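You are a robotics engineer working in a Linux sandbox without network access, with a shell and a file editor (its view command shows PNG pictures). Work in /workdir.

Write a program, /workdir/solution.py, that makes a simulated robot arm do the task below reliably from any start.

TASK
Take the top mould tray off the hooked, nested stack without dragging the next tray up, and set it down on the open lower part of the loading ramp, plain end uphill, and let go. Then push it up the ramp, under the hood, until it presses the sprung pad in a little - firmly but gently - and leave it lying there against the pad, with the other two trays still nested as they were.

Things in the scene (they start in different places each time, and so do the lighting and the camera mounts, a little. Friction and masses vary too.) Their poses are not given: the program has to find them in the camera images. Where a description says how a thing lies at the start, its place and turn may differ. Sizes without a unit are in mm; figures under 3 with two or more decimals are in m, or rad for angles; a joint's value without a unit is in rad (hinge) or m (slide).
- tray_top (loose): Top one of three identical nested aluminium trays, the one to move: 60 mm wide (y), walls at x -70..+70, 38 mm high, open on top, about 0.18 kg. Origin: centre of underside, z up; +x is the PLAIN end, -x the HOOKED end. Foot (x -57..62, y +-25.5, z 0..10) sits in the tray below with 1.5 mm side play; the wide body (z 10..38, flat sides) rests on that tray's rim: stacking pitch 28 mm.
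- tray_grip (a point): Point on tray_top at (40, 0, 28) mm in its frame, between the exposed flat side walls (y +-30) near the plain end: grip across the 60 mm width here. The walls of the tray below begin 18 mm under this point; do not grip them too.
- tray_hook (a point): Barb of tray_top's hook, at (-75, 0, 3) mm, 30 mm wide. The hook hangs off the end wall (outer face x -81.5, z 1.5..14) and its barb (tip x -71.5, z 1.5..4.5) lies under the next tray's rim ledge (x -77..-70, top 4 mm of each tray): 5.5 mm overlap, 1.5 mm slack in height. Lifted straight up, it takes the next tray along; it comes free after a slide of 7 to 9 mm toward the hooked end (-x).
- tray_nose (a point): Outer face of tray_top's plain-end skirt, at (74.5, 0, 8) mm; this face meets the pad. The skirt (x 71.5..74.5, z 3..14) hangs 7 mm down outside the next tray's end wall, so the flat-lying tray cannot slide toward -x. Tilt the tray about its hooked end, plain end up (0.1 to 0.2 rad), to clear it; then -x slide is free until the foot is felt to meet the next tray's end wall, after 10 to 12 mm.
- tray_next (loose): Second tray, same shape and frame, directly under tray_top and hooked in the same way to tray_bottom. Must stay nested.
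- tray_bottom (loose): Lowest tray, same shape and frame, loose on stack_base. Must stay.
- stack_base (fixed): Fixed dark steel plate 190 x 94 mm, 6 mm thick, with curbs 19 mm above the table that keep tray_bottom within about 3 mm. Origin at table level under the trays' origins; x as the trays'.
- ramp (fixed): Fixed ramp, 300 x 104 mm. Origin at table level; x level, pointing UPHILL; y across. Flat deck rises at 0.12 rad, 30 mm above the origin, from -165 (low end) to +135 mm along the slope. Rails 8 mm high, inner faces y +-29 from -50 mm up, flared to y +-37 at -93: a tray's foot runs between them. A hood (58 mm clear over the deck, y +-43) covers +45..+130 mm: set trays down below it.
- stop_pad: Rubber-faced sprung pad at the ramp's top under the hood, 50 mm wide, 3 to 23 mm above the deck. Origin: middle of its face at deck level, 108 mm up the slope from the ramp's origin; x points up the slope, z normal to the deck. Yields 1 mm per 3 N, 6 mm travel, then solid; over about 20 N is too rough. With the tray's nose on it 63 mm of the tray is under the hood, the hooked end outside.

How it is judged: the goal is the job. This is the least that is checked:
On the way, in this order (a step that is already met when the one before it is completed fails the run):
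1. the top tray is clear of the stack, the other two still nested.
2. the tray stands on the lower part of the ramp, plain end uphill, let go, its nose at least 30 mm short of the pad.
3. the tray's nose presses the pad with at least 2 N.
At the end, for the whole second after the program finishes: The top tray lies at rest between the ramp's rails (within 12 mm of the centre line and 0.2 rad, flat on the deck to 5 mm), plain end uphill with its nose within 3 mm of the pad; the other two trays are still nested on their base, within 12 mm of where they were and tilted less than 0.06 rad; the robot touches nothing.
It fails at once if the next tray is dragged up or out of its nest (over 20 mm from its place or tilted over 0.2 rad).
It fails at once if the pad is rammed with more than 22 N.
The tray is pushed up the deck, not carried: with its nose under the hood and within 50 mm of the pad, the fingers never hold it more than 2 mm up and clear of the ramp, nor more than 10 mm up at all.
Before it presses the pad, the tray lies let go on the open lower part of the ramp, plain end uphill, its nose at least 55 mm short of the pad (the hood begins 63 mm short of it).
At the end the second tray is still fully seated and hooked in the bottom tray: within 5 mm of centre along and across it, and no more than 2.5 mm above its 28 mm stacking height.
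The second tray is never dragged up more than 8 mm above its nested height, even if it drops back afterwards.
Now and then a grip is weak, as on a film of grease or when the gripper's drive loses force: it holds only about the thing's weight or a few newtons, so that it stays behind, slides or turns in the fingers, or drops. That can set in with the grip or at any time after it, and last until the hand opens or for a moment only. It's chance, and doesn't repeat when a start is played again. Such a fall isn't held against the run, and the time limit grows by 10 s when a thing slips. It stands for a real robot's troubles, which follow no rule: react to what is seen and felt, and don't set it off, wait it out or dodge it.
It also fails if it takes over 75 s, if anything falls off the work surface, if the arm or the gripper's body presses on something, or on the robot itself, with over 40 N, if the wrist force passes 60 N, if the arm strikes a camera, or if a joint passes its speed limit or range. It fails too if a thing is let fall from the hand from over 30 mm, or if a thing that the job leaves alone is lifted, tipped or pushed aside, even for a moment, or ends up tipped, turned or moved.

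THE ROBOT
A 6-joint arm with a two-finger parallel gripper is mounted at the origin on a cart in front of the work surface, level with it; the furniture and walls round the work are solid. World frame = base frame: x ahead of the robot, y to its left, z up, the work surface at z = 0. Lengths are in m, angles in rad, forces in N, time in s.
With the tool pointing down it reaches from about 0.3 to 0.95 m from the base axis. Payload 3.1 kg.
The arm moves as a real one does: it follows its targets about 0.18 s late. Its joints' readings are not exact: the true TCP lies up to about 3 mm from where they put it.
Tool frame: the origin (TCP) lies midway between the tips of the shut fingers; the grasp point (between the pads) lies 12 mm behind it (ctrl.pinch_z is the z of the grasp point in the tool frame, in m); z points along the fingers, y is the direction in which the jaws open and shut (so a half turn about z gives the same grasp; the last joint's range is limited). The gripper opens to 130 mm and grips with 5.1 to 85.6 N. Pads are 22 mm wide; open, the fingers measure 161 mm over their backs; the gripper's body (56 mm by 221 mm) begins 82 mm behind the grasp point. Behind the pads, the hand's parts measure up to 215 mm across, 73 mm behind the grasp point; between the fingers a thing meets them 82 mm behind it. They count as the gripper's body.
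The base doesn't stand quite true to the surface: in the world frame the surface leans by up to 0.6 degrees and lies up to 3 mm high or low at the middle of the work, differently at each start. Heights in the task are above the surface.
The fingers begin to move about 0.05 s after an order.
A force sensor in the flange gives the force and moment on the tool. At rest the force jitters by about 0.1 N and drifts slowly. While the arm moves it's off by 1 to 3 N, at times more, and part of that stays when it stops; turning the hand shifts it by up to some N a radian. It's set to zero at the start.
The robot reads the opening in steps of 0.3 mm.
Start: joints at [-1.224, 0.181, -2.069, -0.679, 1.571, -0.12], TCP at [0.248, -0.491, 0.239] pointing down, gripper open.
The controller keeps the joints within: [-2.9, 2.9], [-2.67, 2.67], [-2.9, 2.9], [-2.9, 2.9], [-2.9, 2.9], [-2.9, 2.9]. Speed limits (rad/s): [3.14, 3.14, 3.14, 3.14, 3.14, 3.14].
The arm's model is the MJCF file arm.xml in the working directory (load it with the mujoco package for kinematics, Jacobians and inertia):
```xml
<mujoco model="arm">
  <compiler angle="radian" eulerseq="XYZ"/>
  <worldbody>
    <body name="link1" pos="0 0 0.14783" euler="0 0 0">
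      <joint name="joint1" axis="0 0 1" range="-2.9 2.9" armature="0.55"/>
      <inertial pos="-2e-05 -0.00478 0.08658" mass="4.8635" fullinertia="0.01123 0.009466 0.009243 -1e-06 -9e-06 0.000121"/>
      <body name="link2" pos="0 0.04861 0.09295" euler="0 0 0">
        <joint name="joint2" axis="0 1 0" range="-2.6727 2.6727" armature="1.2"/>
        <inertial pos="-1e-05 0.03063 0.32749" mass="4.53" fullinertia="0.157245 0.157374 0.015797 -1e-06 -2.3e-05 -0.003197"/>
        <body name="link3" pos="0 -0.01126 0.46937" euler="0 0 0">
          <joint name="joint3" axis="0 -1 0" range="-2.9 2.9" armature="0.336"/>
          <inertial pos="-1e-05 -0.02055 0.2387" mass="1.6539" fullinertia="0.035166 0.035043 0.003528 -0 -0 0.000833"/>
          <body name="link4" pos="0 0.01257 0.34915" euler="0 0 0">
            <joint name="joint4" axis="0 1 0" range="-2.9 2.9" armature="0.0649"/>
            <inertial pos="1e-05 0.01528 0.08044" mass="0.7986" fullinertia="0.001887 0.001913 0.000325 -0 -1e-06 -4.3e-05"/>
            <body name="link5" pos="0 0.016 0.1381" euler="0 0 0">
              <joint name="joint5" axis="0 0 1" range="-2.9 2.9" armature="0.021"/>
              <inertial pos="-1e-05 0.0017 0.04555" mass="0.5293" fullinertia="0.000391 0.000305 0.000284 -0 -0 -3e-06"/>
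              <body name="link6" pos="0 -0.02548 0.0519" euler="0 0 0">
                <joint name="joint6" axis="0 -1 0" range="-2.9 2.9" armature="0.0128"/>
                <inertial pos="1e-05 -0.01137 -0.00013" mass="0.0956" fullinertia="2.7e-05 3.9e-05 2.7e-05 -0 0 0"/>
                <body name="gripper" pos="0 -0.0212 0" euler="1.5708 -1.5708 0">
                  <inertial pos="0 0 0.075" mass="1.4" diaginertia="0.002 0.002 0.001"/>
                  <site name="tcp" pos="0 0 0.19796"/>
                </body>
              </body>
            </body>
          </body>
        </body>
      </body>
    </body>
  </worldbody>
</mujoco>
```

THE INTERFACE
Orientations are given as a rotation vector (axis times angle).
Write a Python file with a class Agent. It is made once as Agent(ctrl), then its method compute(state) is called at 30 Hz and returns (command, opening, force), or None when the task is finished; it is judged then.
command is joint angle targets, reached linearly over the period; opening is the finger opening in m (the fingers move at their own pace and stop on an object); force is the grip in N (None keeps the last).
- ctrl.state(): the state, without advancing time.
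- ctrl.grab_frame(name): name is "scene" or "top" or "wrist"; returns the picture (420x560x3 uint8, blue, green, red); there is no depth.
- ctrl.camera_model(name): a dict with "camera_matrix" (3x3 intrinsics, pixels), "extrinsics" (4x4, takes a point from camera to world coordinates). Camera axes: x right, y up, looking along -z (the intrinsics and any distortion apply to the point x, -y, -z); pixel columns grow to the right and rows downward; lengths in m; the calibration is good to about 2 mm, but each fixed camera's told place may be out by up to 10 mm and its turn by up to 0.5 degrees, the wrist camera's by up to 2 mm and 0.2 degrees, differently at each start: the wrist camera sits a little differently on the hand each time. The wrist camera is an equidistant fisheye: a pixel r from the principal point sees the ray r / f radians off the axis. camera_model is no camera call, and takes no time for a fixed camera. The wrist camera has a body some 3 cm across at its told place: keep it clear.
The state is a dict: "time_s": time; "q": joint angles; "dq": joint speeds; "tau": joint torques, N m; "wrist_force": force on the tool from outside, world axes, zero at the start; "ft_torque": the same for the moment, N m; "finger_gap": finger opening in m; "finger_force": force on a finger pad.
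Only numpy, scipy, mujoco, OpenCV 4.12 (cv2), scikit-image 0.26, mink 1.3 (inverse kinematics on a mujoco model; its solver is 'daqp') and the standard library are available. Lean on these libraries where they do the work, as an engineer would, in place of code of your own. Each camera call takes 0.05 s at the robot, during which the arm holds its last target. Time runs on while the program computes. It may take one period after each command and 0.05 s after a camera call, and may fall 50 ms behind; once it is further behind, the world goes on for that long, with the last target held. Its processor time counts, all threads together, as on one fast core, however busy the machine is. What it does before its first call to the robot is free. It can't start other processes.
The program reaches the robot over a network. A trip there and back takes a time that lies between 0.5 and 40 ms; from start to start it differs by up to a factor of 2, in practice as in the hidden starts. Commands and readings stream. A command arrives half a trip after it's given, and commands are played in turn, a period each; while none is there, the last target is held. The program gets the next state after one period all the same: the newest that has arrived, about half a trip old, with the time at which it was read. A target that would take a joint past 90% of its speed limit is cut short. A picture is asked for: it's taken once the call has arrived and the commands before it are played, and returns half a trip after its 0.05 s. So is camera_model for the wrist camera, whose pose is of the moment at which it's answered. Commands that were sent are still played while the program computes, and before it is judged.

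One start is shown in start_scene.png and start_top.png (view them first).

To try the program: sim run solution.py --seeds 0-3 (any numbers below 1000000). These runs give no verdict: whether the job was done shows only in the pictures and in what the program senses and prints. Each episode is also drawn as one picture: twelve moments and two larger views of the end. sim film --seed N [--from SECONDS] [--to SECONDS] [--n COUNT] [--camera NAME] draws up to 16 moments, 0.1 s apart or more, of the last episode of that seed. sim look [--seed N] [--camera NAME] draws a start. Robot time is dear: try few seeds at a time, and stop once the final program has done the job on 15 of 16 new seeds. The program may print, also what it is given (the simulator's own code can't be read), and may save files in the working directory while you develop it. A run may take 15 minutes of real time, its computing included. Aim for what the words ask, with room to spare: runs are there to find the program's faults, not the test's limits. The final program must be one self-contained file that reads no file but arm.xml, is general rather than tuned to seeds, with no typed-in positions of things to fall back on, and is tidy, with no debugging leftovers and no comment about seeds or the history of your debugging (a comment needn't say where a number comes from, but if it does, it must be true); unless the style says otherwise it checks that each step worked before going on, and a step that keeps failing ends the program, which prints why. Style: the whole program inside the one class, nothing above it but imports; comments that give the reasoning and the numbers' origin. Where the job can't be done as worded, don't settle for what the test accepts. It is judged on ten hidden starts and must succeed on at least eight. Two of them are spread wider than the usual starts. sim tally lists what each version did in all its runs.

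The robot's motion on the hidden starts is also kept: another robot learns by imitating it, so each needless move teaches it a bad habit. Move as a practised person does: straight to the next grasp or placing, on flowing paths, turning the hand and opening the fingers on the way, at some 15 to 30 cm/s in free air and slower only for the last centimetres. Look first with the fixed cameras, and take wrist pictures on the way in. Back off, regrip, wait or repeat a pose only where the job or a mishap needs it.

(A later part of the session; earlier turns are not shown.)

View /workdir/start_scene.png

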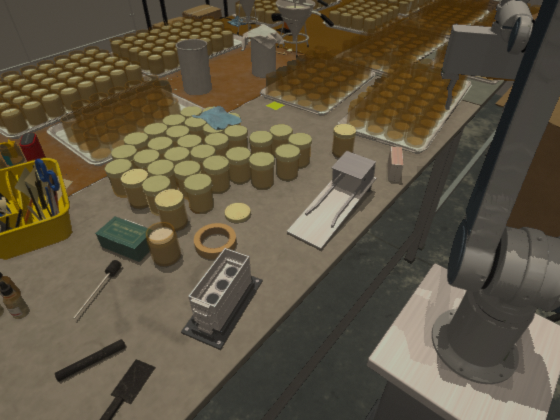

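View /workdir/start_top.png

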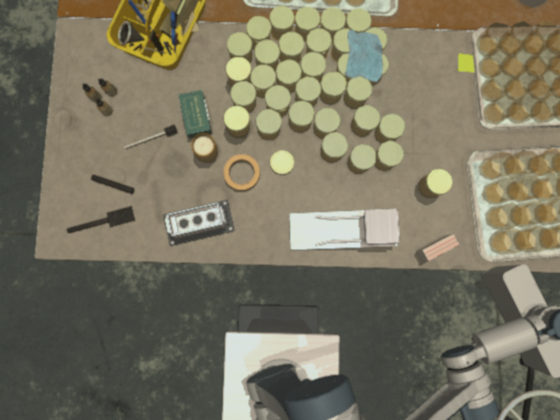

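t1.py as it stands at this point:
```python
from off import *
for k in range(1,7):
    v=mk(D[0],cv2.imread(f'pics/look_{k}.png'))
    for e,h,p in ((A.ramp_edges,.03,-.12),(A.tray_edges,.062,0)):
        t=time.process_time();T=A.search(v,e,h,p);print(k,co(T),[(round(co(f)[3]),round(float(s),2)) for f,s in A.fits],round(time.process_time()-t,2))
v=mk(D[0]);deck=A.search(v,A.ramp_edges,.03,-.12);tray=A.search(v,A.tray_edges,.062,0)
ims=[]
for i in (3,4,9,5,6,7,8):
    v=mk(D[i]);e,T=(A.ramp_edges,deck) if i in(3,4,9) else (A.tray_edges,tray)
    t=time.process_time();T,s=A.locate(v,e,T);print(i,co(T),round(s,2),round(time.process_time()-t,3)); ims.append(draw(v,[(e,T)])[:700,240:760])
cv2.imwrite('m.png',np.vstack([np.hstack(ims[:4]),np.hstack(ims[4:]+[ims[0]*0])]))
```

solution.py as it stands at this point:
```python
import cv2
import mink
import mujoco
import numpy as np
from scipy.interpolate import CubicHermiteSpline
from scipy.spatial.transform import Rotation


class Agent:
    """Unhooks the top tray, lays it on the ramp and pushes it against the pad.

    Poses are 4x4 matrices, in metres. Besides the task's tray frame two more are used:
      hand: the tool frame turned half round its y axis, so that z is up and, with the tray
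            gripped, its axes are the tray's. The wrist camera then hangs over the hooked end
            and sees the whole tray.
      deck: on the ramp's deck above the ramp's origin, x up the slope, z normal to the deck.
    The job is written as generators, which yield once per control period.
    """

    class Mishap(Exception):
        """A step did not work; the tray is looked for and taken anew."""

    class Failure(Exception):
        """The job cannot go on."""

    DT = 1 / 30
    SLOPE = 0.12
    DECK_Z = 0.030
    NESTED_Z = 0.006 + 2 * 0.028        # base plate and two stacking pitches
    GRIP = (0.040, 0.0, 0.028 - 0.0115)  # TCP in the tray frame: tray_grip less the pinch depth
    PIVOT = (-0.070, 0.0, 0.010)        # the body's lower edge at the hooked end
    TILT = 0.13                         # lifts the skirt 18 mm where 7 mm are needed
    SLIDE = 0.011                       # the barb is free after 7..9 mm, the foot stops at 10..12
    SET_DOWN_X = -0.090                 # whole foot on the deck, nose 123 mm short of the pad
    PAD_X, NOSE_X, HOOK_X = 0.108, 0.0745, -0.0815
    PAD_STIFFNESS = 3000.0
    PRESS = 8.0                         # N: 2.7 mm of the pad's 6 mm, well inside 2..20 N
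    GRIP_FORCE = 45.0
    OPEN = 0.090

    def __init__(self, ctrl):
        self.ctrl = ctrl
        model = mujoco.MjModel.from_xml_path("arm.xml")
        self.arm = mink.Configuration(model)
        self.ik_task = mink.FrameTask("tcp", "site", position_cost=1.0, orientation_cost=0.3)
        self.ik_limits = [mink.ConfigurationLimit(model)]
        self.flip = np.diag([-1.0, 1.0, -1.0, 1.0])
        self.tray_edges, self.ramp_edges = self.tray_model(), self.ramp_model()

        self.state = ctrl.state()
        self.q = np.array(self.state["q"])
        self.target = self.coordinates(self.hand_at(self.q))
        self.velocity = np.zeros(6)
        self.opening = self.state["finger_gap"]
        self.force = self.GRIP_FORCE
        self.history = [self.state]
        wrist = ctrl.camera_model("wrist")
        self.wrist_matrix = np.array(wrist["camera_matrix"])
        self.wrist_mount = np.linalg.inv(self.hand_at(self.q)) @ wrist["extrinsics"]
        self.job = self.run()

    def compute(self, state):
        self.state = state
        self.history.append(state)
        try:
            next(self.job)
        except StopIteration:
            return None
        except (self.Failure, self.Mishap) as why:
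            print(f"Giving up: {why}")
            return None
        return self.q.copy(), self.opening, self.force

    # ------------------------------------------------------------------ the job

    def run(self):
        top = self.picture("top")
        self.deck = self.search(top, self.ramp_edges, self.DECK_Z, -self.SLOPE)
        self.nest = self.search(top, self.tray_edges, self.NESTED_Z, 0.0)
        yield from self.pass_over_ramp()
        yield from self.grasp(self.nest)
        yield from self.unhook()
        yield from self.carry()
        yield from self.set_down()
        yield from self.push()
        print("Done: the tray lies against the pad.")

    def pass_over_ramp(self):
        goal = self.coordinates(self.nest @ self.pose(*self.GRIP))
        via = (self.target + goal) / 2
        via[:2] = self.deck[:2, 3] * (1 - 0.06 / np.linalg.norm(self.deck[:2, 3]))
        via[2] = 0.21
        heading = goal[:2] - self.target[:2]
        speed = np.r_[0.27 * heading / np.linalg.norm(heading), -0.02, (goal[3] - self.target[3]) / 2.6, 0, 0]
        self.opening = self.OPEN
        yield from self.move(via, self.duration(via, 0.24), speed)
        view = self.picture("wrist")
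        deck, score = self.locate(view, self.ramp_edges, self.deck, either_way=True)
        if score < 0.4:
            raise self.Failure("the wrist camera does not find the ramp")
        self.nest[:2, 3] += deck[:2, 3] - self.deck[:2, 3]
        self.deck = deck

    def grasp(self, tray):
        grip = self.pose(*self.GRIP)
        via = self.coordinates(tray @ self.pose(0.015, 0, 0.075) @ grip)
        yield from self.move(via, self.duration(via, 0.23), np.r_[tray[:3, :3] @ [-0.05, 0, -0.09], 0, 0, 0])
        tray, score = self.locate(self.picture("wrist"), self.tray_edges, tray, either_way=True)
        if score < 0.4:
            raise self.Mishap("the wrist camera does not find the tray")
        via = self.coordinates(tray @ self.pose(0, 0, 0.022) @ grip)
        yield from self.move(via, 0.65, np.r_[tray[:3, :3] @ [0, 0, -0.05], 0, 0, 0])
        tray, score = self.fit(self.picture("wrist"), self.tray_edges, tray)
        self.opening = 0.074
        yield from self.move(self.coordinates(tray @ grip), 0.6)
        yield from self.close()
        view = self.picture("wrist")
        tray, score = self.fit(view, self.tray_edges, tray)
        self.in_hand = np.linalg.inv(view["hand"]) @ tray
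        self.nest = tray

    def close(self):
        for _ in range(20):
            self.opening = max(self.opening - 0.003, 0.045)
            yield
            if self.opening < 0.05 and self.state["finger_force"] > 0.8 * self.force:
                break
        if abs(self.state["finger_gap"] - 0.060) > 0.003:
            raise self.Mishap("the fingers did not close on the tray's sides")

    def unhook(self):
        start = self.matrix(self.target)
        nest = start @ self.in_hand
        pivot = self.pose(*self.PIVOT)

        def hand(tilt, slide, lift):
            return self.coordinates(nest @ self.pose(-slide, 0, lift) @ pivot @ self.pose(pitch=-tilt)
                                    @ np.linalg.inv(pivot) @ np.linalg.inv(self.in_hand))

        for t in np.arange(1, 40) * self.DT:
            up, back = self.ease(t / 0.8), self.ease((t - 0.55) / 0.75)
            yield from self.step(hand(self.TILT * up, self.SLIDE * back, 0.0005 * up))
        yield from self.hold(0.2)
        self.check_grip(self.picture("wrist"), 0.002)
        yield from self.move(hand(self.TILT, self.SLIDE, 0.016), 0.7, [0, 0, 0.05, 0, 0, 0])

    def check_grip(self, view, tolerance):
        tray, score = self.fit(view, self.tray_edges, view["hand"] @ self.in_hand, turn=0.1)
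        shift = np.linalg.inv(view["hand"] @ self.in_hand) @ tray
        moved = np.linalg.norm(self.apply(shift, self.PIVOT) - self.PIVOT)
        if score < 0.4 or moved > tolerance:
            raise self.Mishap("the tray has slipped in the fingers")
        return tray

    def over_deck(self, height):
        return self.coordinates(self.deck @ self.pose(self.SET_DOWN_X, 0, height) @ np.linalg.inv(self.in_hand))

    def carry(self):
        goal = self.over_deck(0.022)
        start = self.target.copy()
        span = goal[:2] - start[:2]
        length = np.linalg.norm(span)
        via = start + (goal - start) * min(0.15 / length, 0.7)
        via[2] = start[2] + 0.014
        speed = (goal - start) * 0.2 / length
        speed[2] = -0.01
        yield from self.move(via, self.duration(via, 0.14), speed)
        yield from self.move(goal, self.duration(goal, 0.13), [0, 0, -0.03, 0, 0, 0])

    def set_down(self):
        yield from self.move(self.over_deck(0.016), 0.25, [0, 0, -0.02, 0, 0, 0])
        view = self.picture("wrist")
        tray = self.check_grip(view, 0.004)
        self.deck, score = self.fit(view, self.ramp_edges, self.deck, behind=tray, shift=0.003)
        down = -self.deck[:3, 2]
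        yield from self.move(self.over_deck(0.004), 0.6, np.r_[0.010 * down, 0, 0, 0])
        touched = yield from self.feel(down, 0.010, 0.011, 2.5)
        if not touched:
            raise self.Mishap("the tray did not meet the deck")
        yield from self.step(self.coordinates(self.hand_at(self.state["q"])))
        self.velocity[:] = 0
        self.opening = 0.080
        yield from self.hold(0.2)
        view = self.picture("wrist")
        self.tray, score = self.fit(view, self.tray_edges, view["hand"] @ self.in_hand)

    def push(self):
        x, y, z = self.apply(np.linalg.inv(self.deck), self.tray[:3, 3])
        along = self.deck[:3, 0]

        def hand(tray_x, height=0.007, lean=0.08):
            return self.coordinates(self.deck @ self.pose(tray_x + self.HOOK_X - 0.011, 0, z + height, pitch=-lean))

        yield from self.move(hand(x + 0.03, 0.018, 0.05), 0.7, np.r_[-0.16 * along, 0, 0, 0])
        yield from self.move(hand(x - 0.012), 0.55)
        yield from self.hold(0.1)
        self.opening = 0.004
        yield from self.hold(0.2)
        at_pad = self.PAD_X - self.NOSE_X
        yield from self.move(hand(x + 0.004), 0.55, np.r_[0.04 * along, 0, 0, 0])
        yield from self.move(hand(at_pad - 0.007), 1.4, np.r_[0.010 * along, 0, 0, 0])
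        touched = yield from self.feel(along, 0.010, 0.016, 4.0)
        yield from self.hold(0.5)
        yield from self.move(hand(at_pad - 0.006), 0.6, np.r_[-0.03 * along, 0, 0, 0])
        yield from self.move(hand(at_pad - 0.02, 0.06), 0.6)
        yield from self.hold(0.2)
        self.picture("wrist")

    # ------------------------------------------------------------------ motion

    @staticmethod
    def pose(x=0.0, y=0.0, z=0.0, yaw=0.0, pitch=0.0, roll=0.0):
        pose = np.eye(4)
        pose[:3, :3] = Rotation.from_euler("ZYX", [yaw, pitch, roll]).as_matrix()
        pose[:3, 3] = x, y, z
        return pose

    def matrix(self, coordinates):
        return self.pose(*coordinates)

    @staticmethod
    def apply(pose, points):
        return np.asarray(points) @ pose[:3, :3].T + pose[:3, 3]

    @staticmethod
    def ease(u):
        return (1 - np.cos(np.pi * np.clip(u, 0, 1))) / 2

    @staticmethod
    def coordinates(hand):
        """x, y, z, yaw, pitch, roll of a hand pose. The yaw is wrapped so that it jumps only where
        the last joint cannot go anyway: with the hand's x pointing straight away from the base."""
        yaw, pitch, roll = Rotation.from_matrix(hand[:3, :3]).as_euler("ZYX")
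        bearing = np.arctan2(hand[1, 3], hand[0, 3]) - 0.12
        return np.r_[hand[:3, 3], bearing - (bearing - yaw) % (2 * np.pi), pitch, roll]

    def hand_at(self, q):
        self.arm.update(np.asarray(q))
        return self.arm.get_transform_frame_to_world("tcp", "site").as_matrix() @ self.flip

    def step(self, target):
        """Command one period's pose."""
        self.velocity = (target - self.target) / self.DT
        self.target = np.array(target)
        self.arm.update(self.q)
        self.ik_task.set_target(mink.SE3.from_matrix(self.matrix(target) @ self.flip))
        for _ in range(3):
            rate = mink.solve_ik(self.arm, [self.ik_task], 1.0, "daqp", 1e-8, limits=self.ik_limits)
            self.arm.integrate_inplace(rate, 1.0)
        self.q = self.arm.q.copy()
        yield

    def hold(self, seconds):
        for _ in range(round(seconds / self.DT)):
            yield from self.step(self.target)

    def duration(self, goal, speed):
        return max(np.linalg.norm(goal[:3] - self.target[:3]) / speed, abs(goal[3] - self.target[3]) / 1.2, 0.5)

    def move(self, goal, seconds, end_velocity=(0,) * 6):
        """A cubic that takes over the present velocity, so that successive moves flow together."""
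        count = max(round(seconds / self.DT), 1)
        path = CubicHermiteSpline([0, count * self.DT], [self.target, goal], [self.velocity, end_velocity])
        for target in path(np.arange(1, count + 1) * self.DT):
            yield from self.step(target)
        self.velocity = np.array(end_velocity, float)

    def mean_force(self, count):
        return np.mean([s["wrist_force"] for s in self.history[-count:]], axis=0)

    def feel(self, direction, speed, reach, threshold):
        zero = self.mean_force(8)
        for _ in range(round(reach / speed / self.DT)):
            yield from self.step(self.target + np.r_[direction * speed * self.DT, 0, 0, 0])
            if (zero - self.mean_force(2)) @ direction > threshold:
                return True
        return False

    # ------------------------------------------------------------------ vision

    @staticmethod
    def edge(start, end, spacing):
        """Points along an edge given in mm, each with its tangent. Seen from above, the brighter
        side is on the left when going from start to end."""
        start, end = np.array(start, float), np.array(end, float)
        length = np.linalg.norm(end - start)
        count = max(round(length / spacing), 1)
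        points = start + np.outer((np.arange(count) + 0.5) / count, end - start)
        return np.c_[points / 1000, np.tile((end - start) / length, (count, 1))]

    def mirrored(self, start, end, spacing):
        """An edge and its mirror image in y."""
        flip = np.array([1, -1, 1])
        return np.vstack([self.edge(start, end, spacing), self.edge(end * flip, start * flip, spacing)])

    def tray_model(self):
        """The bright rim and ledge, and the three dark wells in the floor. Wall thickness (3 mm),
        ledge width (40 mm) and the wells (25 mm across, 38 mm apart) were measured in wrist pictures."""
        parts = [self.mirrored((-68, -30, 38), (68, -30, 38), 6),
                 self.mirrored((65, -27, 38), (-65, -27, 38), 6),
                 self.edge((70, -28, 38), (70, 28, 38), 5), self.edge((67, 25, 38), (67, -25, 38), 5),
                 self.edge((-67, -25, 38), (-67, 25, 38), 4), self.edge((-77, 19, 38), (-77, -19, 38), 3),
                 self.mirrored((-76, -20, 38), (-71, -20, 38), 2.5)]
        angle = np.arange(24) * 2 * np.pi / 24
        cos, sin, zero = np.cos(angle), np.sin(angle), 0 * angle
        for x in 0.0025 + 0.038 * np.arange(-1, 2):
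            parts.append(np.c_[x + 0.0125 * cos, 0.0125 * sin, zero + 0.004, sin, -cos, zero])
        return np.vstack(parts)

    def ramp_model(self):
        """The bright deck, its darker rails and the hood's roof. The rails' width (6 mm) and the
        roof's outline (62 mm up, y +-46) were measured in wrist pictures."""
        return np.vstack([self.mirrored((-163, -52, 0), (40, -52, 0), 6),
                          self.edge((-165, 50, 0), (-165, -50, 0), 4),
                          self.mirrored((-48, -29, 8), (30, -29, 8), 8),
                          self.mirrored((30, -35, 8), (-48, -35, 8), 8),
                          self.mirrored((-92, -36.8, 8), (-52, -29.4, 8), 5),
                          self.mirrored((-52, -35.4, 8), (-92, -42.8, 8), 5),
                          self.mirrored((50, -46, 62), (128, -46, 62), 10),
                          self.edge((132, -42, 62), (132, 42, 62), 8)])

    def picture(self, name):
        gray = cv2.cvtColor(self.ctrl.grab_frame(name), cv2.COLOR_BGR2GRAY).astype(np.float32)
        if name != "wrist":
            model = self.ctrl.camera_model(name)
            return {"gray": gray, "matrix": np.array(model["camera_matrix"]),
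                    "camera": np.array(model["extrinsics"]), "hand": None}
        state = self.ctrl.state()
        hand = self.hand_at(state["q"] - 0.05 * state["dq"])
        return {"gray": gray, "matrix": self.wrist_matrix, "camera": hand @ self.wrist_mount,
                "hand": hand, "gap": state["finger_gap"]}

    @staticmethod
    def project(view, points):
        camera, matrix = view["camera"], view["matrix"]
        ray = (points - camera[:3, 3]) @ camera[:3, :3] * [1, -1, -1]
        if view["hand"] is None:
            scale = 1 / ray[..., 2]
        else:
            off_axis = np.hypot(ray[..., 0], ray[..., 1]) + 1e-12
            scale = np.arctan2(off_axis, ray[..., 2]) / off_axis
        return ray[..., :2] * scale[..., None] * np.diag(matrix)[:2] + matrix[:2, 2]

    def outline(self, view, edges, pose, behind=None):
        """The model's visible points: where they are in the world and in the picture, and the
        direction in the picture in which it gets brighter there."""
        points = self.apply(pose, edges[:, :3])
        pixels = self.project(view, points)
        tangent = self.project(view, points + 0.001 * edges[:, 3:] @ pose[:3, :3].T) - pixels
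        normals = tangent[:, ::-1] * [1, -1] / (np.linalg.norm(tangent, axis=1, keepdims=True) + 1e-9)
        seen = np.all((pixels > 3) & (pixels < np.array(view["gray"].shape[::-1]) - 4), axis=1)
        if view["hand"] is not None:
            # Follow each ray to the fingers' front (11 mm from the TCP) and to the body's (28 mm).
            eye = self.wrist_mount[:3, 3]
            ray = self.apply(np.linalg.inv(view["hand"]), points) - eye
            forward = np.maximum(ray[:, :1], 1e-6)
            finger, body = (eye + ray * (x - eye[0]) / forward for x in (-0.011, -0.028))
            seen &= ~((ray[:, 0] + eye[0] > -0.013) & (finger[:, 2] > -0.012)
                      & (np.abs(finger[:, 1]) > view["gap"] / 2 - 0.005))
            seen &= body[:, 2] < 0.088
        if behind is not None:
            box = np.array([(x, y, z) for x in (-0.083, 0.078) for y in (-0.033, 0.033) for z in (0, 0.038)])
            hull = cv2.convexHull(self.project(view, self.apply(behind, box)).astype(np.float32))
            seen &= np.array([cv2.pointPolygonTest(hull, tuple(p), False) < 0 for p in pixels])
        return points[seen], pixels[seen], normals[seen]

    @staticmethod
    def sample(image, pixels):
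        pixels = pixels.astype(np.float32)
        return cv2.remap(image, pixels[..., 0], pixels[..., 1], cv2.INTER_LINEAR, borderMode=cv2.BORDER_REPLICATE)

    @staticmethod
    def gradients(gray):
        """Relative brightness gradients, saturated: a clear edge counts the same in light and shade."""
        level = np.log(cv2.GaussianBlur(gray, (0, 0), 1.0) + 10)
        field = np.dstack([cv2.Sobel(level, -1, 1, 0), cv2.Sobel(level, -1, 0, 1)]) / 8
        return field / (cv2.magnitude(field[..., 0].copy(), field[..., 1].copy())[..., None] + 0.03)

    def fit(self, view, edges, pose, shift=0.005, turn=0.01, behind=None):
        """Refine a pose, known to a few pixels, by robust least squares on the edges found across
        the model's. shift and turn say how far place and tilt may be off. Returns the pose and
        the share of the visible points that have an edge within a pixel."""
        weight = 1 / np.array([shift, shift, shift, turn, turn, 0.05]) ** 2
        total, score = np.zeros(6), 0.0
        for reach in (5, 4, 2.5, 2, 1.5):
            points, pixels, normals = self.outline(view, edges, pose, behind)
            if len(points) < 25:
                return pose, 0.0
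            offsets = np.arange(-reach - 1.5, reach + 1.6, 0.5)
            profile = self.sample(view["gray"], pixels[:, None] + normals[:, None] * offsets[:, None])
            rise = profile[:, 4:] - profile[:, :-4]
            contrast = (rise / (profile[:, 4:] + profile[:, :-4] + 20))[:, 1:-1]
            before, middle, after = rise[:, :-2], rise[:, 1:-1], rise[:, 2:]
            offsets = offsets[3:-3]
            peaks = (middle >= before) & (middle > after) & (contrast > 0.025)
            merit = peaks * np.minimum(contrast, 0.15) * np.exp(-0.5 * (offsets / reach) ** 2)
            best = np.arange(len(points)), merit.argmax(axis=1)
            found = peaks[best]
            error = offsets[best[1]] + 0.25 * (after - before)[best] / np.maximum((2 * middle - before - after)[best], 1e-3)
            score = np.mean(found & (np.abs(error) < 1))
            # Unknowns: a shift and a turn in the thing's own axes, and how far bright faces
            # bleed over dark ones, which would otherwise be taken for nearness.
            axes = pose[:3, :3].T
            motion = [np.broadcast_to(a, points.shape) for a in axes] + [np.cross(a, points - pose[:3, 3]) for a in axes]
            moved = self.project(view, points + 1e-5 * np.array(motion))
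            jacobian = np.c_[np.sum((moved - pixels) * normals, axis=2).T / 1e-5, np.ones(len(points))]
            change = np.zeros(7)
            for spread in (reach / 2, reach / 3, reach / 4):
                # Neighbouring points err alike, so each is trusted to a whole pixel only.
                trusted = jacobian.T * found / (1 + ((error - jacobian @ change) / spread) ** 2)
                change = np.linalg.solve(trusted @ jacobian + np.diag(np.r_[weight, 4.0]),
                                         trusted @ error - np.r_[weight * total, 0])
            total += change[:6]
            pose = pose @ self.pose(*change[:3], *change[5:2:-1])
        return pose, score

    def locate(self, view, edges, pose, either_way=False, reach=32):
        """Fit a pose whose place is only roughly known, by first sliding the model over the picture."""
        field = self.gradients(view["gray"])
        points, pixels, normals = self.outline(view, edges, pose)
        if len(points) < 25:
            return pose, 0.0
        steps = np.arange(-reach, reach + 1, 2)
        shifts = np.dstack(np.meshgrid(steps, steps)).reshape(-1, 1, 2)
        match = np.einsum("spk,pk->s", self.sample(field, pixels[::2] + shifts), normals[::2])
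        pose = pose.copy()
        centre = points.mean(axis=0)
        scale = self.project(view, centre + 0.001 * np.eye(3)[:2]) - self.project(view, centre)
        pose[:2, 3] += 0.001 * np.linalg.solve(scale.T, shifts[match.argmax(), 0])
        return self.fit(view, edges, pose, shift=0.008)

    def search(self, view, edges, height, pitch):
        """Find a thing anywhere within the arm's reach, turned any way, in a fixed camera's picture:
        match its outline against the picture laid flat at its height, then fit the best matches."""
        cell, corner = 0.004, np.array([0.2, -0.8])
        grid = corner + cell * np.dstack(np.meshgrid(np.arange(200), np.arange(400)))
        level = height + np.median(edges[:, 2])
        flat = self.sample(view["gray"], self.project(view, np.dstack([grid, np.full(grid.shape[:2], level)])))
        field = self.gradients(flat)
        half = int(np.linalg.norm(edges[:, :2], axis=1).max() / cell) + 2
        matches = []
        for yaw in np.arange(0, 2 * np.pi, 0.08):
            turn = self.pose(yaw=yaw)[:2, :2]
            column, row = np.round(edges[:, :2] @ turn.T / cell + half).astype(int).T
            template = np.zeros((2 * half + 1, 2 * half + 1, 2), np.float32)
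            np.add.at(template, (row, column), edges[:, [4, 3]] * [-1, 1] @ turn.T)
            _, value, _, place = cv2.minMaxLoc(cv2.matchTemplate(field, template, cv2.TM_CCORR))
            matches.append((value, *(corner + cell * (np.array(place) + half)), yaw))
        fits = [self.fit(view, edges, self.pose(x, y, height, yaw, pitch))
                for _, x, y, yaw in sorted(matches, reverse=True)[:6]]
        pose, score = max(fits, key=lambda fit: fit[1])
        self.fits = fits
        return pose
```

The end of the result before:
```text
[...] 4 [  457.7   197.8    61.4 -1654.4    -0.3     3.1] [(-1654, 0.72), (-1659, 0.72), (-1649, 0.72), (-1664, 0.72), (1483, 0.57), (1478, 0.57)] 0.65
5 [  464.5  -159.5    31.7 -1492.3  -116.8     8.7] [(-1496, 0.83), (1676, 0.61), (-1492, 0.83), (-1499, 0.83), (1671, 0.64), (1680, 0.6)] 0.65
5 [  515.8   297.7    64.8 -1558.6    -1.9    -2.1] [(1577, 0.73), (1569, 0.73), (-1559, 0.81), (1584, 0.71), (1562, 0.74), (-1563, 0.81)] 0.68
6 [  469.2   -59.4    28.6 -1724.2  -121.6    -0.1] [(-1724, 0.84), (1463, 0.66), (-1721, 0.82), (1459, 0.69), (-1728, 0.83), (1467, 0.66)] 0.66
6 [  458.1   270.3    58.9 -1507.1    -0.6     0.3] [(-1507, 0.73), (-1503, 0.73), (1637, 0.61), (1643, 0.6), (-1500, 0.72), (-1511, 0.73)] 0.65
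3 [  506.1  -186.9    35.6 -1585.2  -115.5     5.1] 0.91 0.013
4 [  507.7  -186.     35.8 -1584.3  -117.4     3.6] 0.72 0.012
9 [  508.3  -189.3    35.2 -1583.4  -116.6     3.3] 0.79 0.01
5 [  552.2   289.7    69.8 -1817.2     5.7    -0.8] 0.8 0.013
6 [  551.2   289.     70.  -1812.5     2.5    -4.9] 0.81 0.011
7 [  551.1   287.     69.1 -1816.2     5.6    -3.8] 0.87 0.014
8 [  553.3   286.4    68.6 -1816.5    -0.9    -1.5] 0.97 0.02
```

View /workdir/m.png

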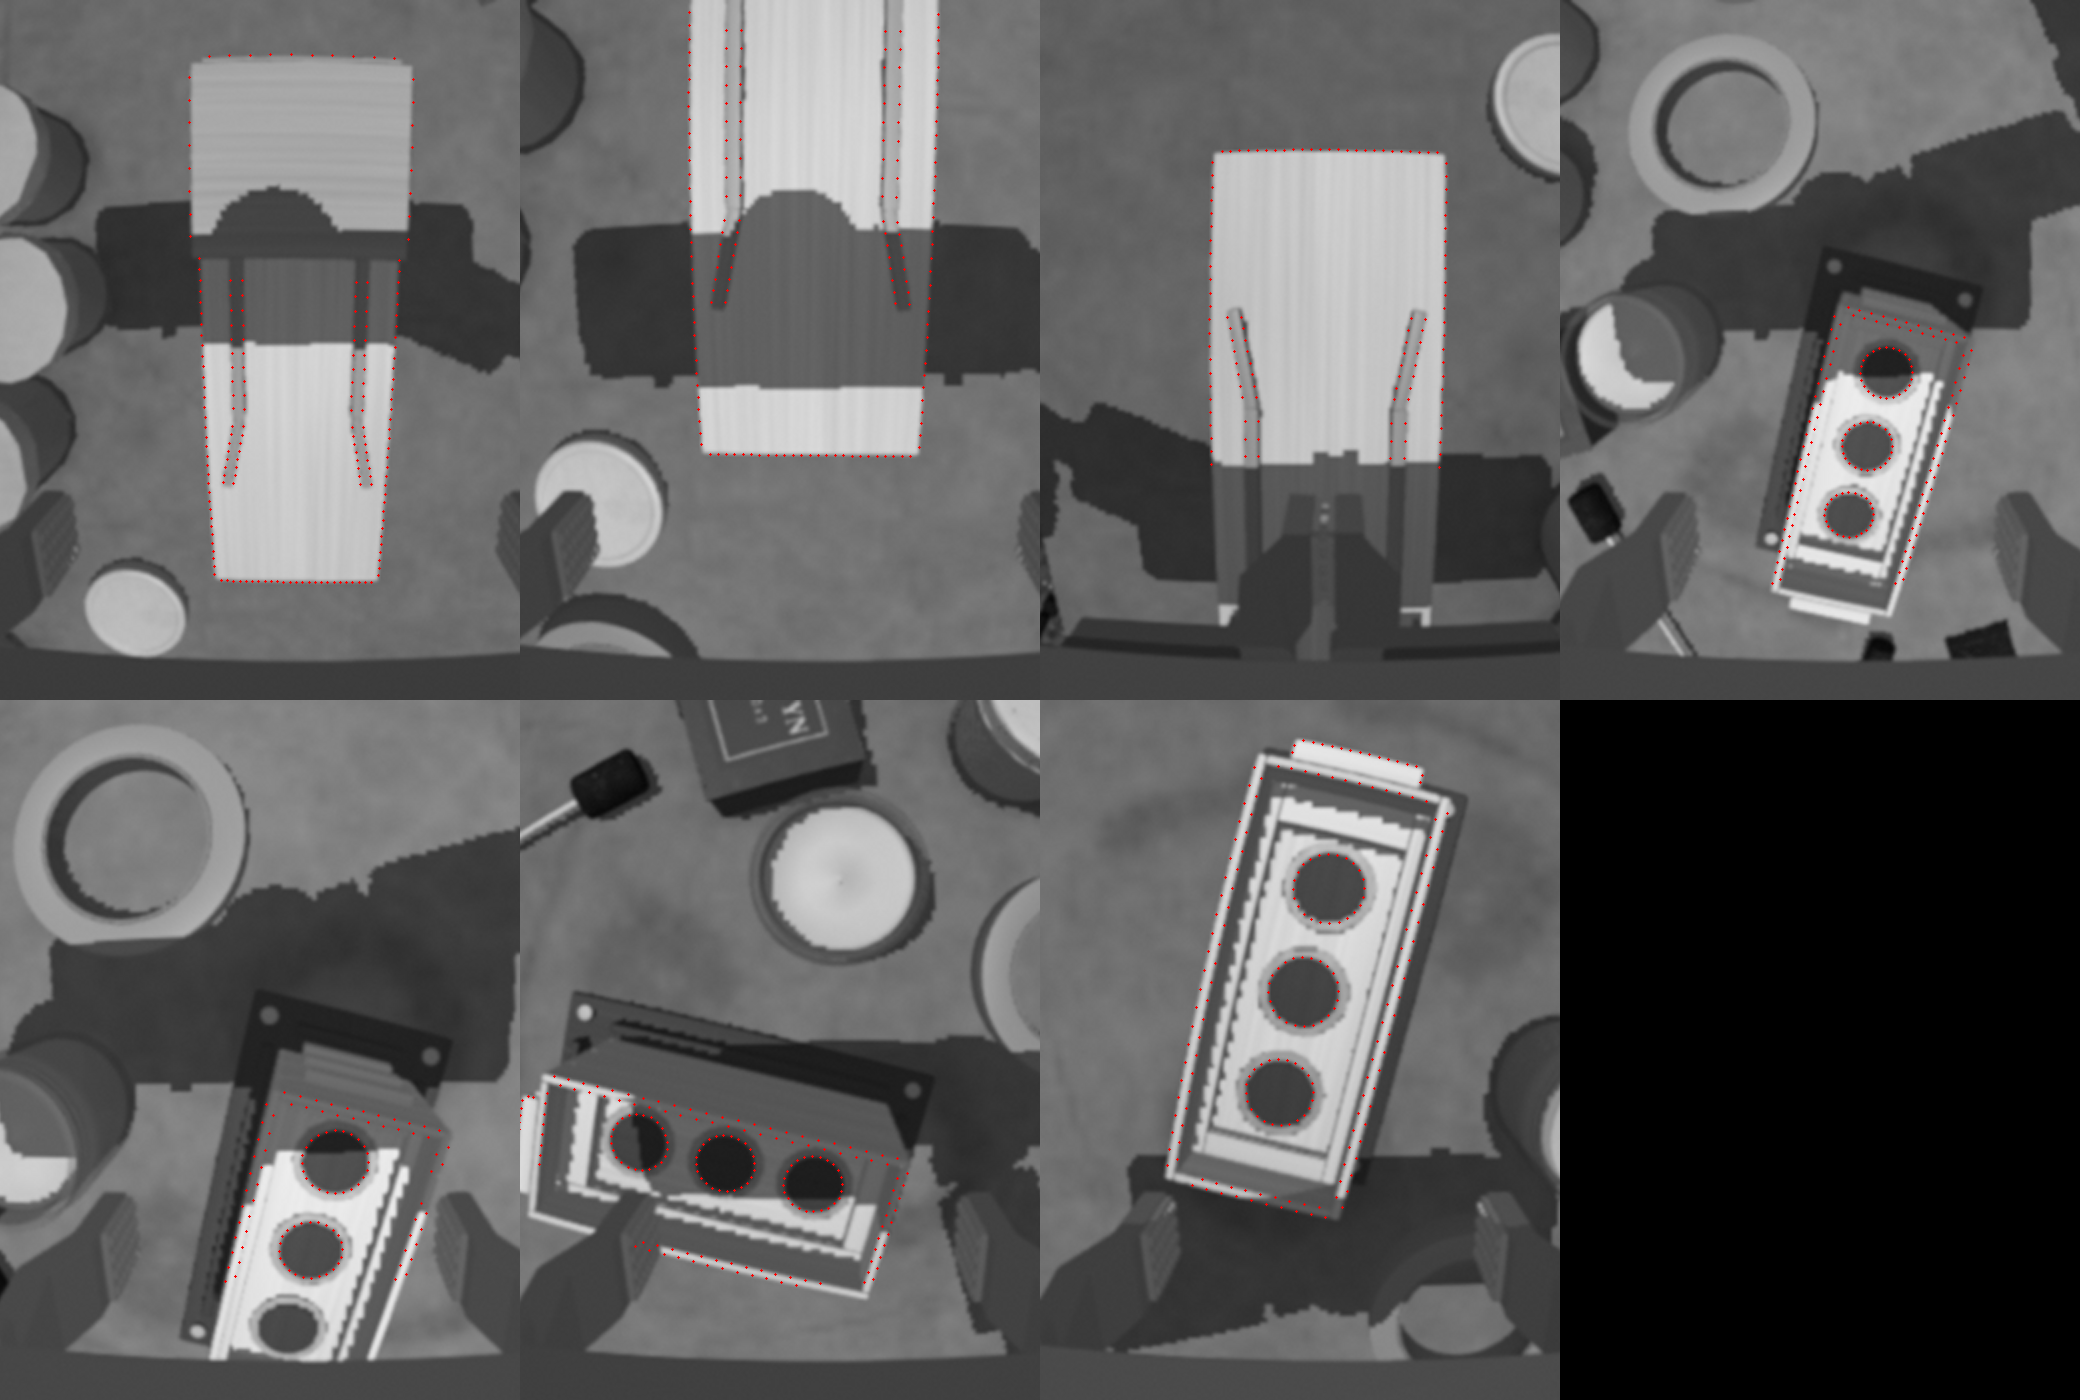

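```bash
cd /workdir; python - <<'E'
s=open('solution.py').read()
s=s.replace('''cell, corner = 0.004, np.array([0.2, -0.8])''','''cell, corner = 0.005, np.array([0.2, -0.75])''').replace("np.arange(200), np.arange(400)","np.arange(150), np.arange(300)")
s=s.replace("np.arange(0, 2 * np.pi, 0.08)","np.arange(0, np.pi, 0.09)")
s=s.replace('''self.pose(x, y, height, yaw, pitch))
                for _, x, y, yaw in sorted(matches, reverse=True)[:6]]''','''self.pose(x, y, height, yaw + half_turn, pitch))
                for _, x, y, yaw in sorted(matches, reverse=True)[:3] for half_turn in (0, np.pi)]''')
open('solution.py','w').write(s)
E
python t1.py | head -12
cat > wrap.txt <<'E'


import pickle, time, sys, os
Base = Agent
class Agent(Base):
    def __init__(s, ctrl):
        np.set_printoptions(precision=1, suppress=True, linewidth=170)
        s.L = []; s.V = []; s.F = []; s.ev = []
        super().__init__(ctrl)
        for n in [n for n in dir(Base) if n in ('pass_over_ramp','grasp','close','unhook','carry','set_down','push','feel','recover','lay_down','press','let_go','find_tray')]:
            setattr(s, n, s.traced(n, getattr(s, n)))
    def traced(s, n, f):
        def g(*a, **k):
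            print('%.2f > %s' % (s.state['time_s'], n)); s.ev.append((s.state['time_s'], n))
            r = yield from f(*a, **k)
            if r is not None and np.size(r) < 4: print('%.2f < %s' % (s.state['time_s'], n), r)
            return r
        return g
    def co(s, T): return np.r_[T[:3, 3], Rotation.from_matrix(T[:3, :3]).as_euler('ZYX')] * 1e3
    def picture(s, n):
        v = super().picture(n); st = s.ctrl.state(); v['id'] = len(s.V); v['st'] = st
        s.V.append({**v, 'gray': v['gray'].astype(np.uint8)}); return v
    def fit(s, view, edges, pose, *a, **k):
        T, sc = super().fit(view, edges, pose, *a, **k)
        nm = 'ramp' if edges is s.ramp_edges else 'tray'
        s.F.append((view['id'], nm, pose, T, sc, k.get('behind')))
        if view['hand'] is not None and not getattr(s,'quiet',0):
            print('  %.2f pic%d %s %.2f' % (view['st']['time_s'], view['id'], nm, sc), s.co(T), 'hand', s.co(np.linalg.inv(view['hand']) @ T) if nm == 'tray' else '', 'deck', s.co(np.linalg.inv(s.deck) @ T) if s.co(np.linalg.inv(s.deck) @ T)[0] > -170 else '')
        return T, sc
    def compute(s, st):
        try: r = super().compute(st)
        except Exception:
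            import traceback; traceback.print_exc(file=sys.stdout); r = None
        if r is not None and hasattr(s, 'inject'): r = s.inject(r)
        s.L.append((st, s.target.copy(), s.opening, s.q.copy()))
        if r is None:
            fn = 'data/run_%d.pkl' % len(os.listdir('data')) if 0 else 'data/run_%s.pkl' % ('%.4f' % s.V[0]['camera'][:3, 3].sum())[-4:]
            print(fn); pickle.dump(dict(L=s.L, V=s.V, F=s.F, ev=s.ev, deck=s.deck, mount=s.wrist_mount), open(fn, 'wb'))
        return r
E
cat > go.sh <<'E'
cat solution.py wrap.txt $2 > dev.py; sim run dev.py --seeds $1
E
sh go.sh 0
```

```text
1 [ 506.4 -172.6   35.1 1581.4 -115.4  -10.8] [(1581, 0.64), (-1610, 0.59), (1592, 0.62), (-1607, 0.6), (1556, 0.62), (-1612, 0.62)] 0.2
1 [  558.3   286.     68.1 -1851.     -0.8     1.8] [(1291, 0.58), (-1847, 0.38), (1301, 0.58), (-1829, 0.4), (1284, 0.59), (-1851, 0.75)] 0.23
2 [ 474.9    5.5   31.9 1523.1 -116.9  -15.1] [(1529, 0.69), (-1657, 0.58), (1533, 0.66), (-1653, 0.57), (1523, 0.72), (-1660, 0.58)] 0.22
2 [  525.3   254.9    69.  -1105.1     0.8     2.1] [(2024, 0.68), (-1112, 0.83), (2030, 0.7), (-1105, 0.83), (2039, 0.68), (-1099, 0.82)] 0.26
3 [ 555.5 -108.5   31.4 1500.8 -117.8   -8.4] [(1501, 0.6), (-1674, 0.53), (1511, 0.55), (-1670, 0.53), (1547, 0.53), (-1666, 0.52)] 0.21
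3 [747.9 121.7  61.9 101.8  -3.    0.2] [(49, 0.22), (3117, 0.17), (102, 0.24), (-3014, 0.19), (880, 0.21), (-2238, 0.09)] 0.26
4 [  525.2  -205.7    33.6 -1641.6  -120.5     6.9] [(1571, 0.54), (-1642, 0.85), (1544, 0.57), (-1645, 0.82), (1580, 0.54), (-1640, 0.61)] 0.22
4 [  457.6   197.6    62.3 -1657.3    -0.6     3.1] [(1478, 0.57), (-1657, 0.72), (1484, 0.57), (-1653, 0.72), (1507, 0.42), (-1632, 0.46)] 0.25
5 [ 462.  -143.5   32.1 1671.5 -117.4   -9.1] [(1677, 0.6), (-1496, 0.56), (1671, 0.64), (-1500, 0.56), (1667, 0.64), (-1504, 0.55)] 0.24
5 [ 515.8  292.    65.3 1570.5   -0.1    1.1] [(1570, 0.73), (-1581, 0.38), (1578, 0.73), (-1571, 0.44), (889, 0.22), (-2253, 0.23)] 0.27
6 [ 471.1  -30.    33.2 1458.4 -112.4  -17.6] [(1463, 0.65), (-1728, 0.5), (1458, 0.69), (-1733, 0.5), (1467, 0.65), (-1724, 0.49)] 0.22
6 [  458.    269.9    60.4 -1505.9    -0.7     0.1] [(1639, 0.61), (-1506, 0.72), (815, 0.22), (-2322, 0.25), (1645, 0.6), (-1501, 0.71)] 0.27
seed 0: stopped at 10.73 s: the force at the wrist passed 60 N (10.73 s, 0.24 s of it while the program computed)
  peaks (forces smoothed over 0.04 s; joint_speed as a share of its limit): {'wrist_N': 60.79, 'joint_speed': 0.24}
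  printed:
    0.01 > pass_over_ramp
      2.02 pic1 ramp 0.43 [ 503.9 -178.2   45.  1595.4 -112.5  -18.9] hand  deck [-4.2  2.4 10.5 13.7  2.7 -6.5]
    1.95 > grasp
      3.82 pic2 tray 1.00 [  553.1   286.9    69.4 -1815.4    -0.9    -3.1] hand [ -73.1   -5.4 -103.5   54.7   -1.9   -3.7] deck [ 463.5  -60.   -29.  2872.8 -114.4    8.6]
      4.55 pic3 tray 0.99 [  553.3   286.6    68.6 -1816.6    -1.5    -2.4] hand [-41.5  -1.1 -49.8   5.2  -0.8  -1.2] deck [ 463.2  -60.2  -29.7 2871.5 -115.     9.4]
    5.15 > close
      5.48 pic4 tray 0.95 [  554.4   286.4    69.1 -1807.6    -3.6    -1.3] hand [-39.8   1.1 -16.2   8.4  -2.6   1.2] deck [ 463.   -61.3  -29.2 2880.5 -117.1    9.5]
    5.42 > unhook
      7.05 pic5 tray 0.97 [  556.6   296.     78.4 -1808.9  -135.9     2.1] hand [-39.8   1.2 -16.4   7.5  -3.8   4.2] deck [ 473.5  -64.   -21.1 2877.8 -249.5   13.3]
    7.75 > carry
seed 0 drawn, picture: /workdir/pics/film_3_0.png
1 run
```

```bash
cd /workdir; python - <<'E'
s=open('solution.py').read()
i=s.index("    def search(self")
s=s[:i]+'''    def templates(self, edges):
        """Spectra of a model's outline, seen from above on the search grid, at every 0.08 rad of yaw.
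        Places and edge normals are complex numbers, so that one correlation compares both components."""
        places, normals = edges[:, 0] + 1j * edges[:, 1], 1j * (edges[:, 3] + 1j * edges[:, 4])
        spectra = []
        for yaw in np.arange(0, 2 * np.pi, 0.08):
            cells = np.round(places * np.exp(1j * yaw) / self.CELL)
            template = np.zeros(self.grid.shape[:2], np.complex64)
            np.add.at(template, (cells.imag.astype(int), cells.real.astype(int)), normals * np.exp(1j * yaw))
            spectra.append((yaw, fft2(template).conj()))
        return spectra

    def search(self, view, edges, templates, height, pitch):
        """Find a thing anywhere in front of the arm, turned any way, in a fixed camera's picture:
        match its outline against the picture laid flat at its height, then fit the best matches."""
        level = np.full(self.grid.shape[:2], height + np.median(edges[:, 2]))
        field = self.gradients(self.sample(view["gray"], self.project(view, np.dstack([self.grid, level]))))
        spectrum = fft2(field[..., 0] + 1j * field[..., 1])
        matches = []
        for yaw, template in templates:
            match = ifft2(spectrum * template).real
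            place = np.unravel_index(match.argmax(), match.shape)
            matches.append((match[place], *self.grid[place], yaw))
        fits = [self.fit(view, edges, self.pose(x, y, height, yaw, pitch))
                for _, x, y, yaw in sorted(matches, reverse=True)[:6]]
        pose, score = max(fits, key=lambda fit: fit[1])
        self.fits = fits
        return pose
'''
s=s.replace("from scipy.interp","from scipy.fft import fft2, ifft2\nfrom scipy.interp")
s=s.replace('''self.ramp_model()

''','''self.ramp_model()
        self.grid = [0.2, -0.72] + self.CELL * np.dstack(np.meshgrid(np.arange(192), np.arange(360)))
        self.tray_templates, self.ramp_templates = self.templates(self.tray_edges), self.templates(self.ramp_edges)

''',1).replace("    OPEN = 0.090\n","    OPEN = 0.090\n    CELL = 0.004\n")
s=s.replace("top, self.ramp_edges,","top, self.ramp_edges, self.ramp_templates,").replace("top, self.tray_edges,","top, self.tray_edges, self.tray_templates,")
open('solution.py','w').write(s)
s=open('t1.py').read()
s=s.replace("A.search(v,e,h,p)","A.search(v,e,A.ramp_templates if p else A.tray_templates,h,p)").replace("v,A.ramp_edges,","v,A.ramp_edges,A.ramp_templates,").replace("v,A.tray_edges,","v,A.tray_edges,A.tray_templates,")
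open('t1.py','w').write(s)
E
python t1.py | head -12
```

```text
1 [  506.7  -187.7    34.7 -1605.1  -114.8     5.2] [(-1605, 0.97), (1578, 0.64), (-1608, 0.96), (1591, 0.62), (-1602, 0.97), (1559, 0.63)] 0.13
1 [  558.7   286.6    65.9 -1845.4     0.5     0.7] [(-1845, 0.76), (1294, 0.58), (-1841, 0.76), (1288, 0.59), (1302, 0.58), (-1850, 0.76)] 0.11
2 [  473.4   -19.1    33.8 -1653.4  -113.4     4.4] [(-1653, 0.9), (-1650, 0.88), (1528, 0.69), (1533, 0.66), (-1656, 0.9), (1523, 0.72)] 0.11
2 [  525.5   255.2    67.9 -1106.2     0.6     2.7] [(-1112, 0.82), (-1106, 0.83), (-1101, 0.82), (-1118, 0.82), (2025, 0.7), (2031, 0.7)] 0.12
3 [  554.3  -131.9    27.9 -1668.4  -124.3     4.6] [(-1668, 0.9), (-1666, 0.9), (1507, 0.56), (1498, 0.61), (-1671, 0.9), (1518, 0.52)] 0.12
3 [  478.    286.     60.2 -1465.2    -1.4     0.2] [(-1469, 0.79), (-1473, 0.79), (-1465, 0.8), (15, 0.22), (99, 0.25), (-56, 0.2)] 0.12
4 [  525.8  -207.     30.2 -1639.7  -120.2    12. ] [(-1640, 0.88), (-1643, 0.88), (1558, 0.61), (1545, 0.57), (1579, 0.54), (-1646, 0.88)] 0.13
4 [  457.7   197.8    61.4 -1654.4    -0.3     3.1] [(-1654, 0.72), (-1659, 0.72), (-1649, 0.72), (-1664, 0.72), (1483, 0.57), (1478, 0.57)] 0.12
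5 [  464.5  -159.5    31.7 -1492.3  -116.8     8.7] [(-1496, 0.83), (1676, 0.61), (-1492, 0.83), (-1499, 0.83), (1671, 0.64), (1680, 0.6)] 0.12
5 [  515.8   297.7    64.8 -1558.6    -1.9    -2.1] [(1577, 0.73), (1569, 0.73), (-1559, 0.81), (1584, 0.71), (-1679, 0.26), (-1881, 0.2)] 0.13
6 [  469.2   -59.4    28.6 -1724.2  -121.6    -0.1] [(-1724, 0.84), (1463, 0.66), (-1721, 0.82), (1459, 0.69), (-1728, 0.83), (1467, 0.66)] 0.13
6 [  458.1   270.3    58.9 -1507.1    -0.6     0.3] [(-1507, 0.73), (-1503, 0.73), (1637, 0.61), (1643, 0.6), (-1500, 0.72), (-1511, 0.73)] 0.12
```

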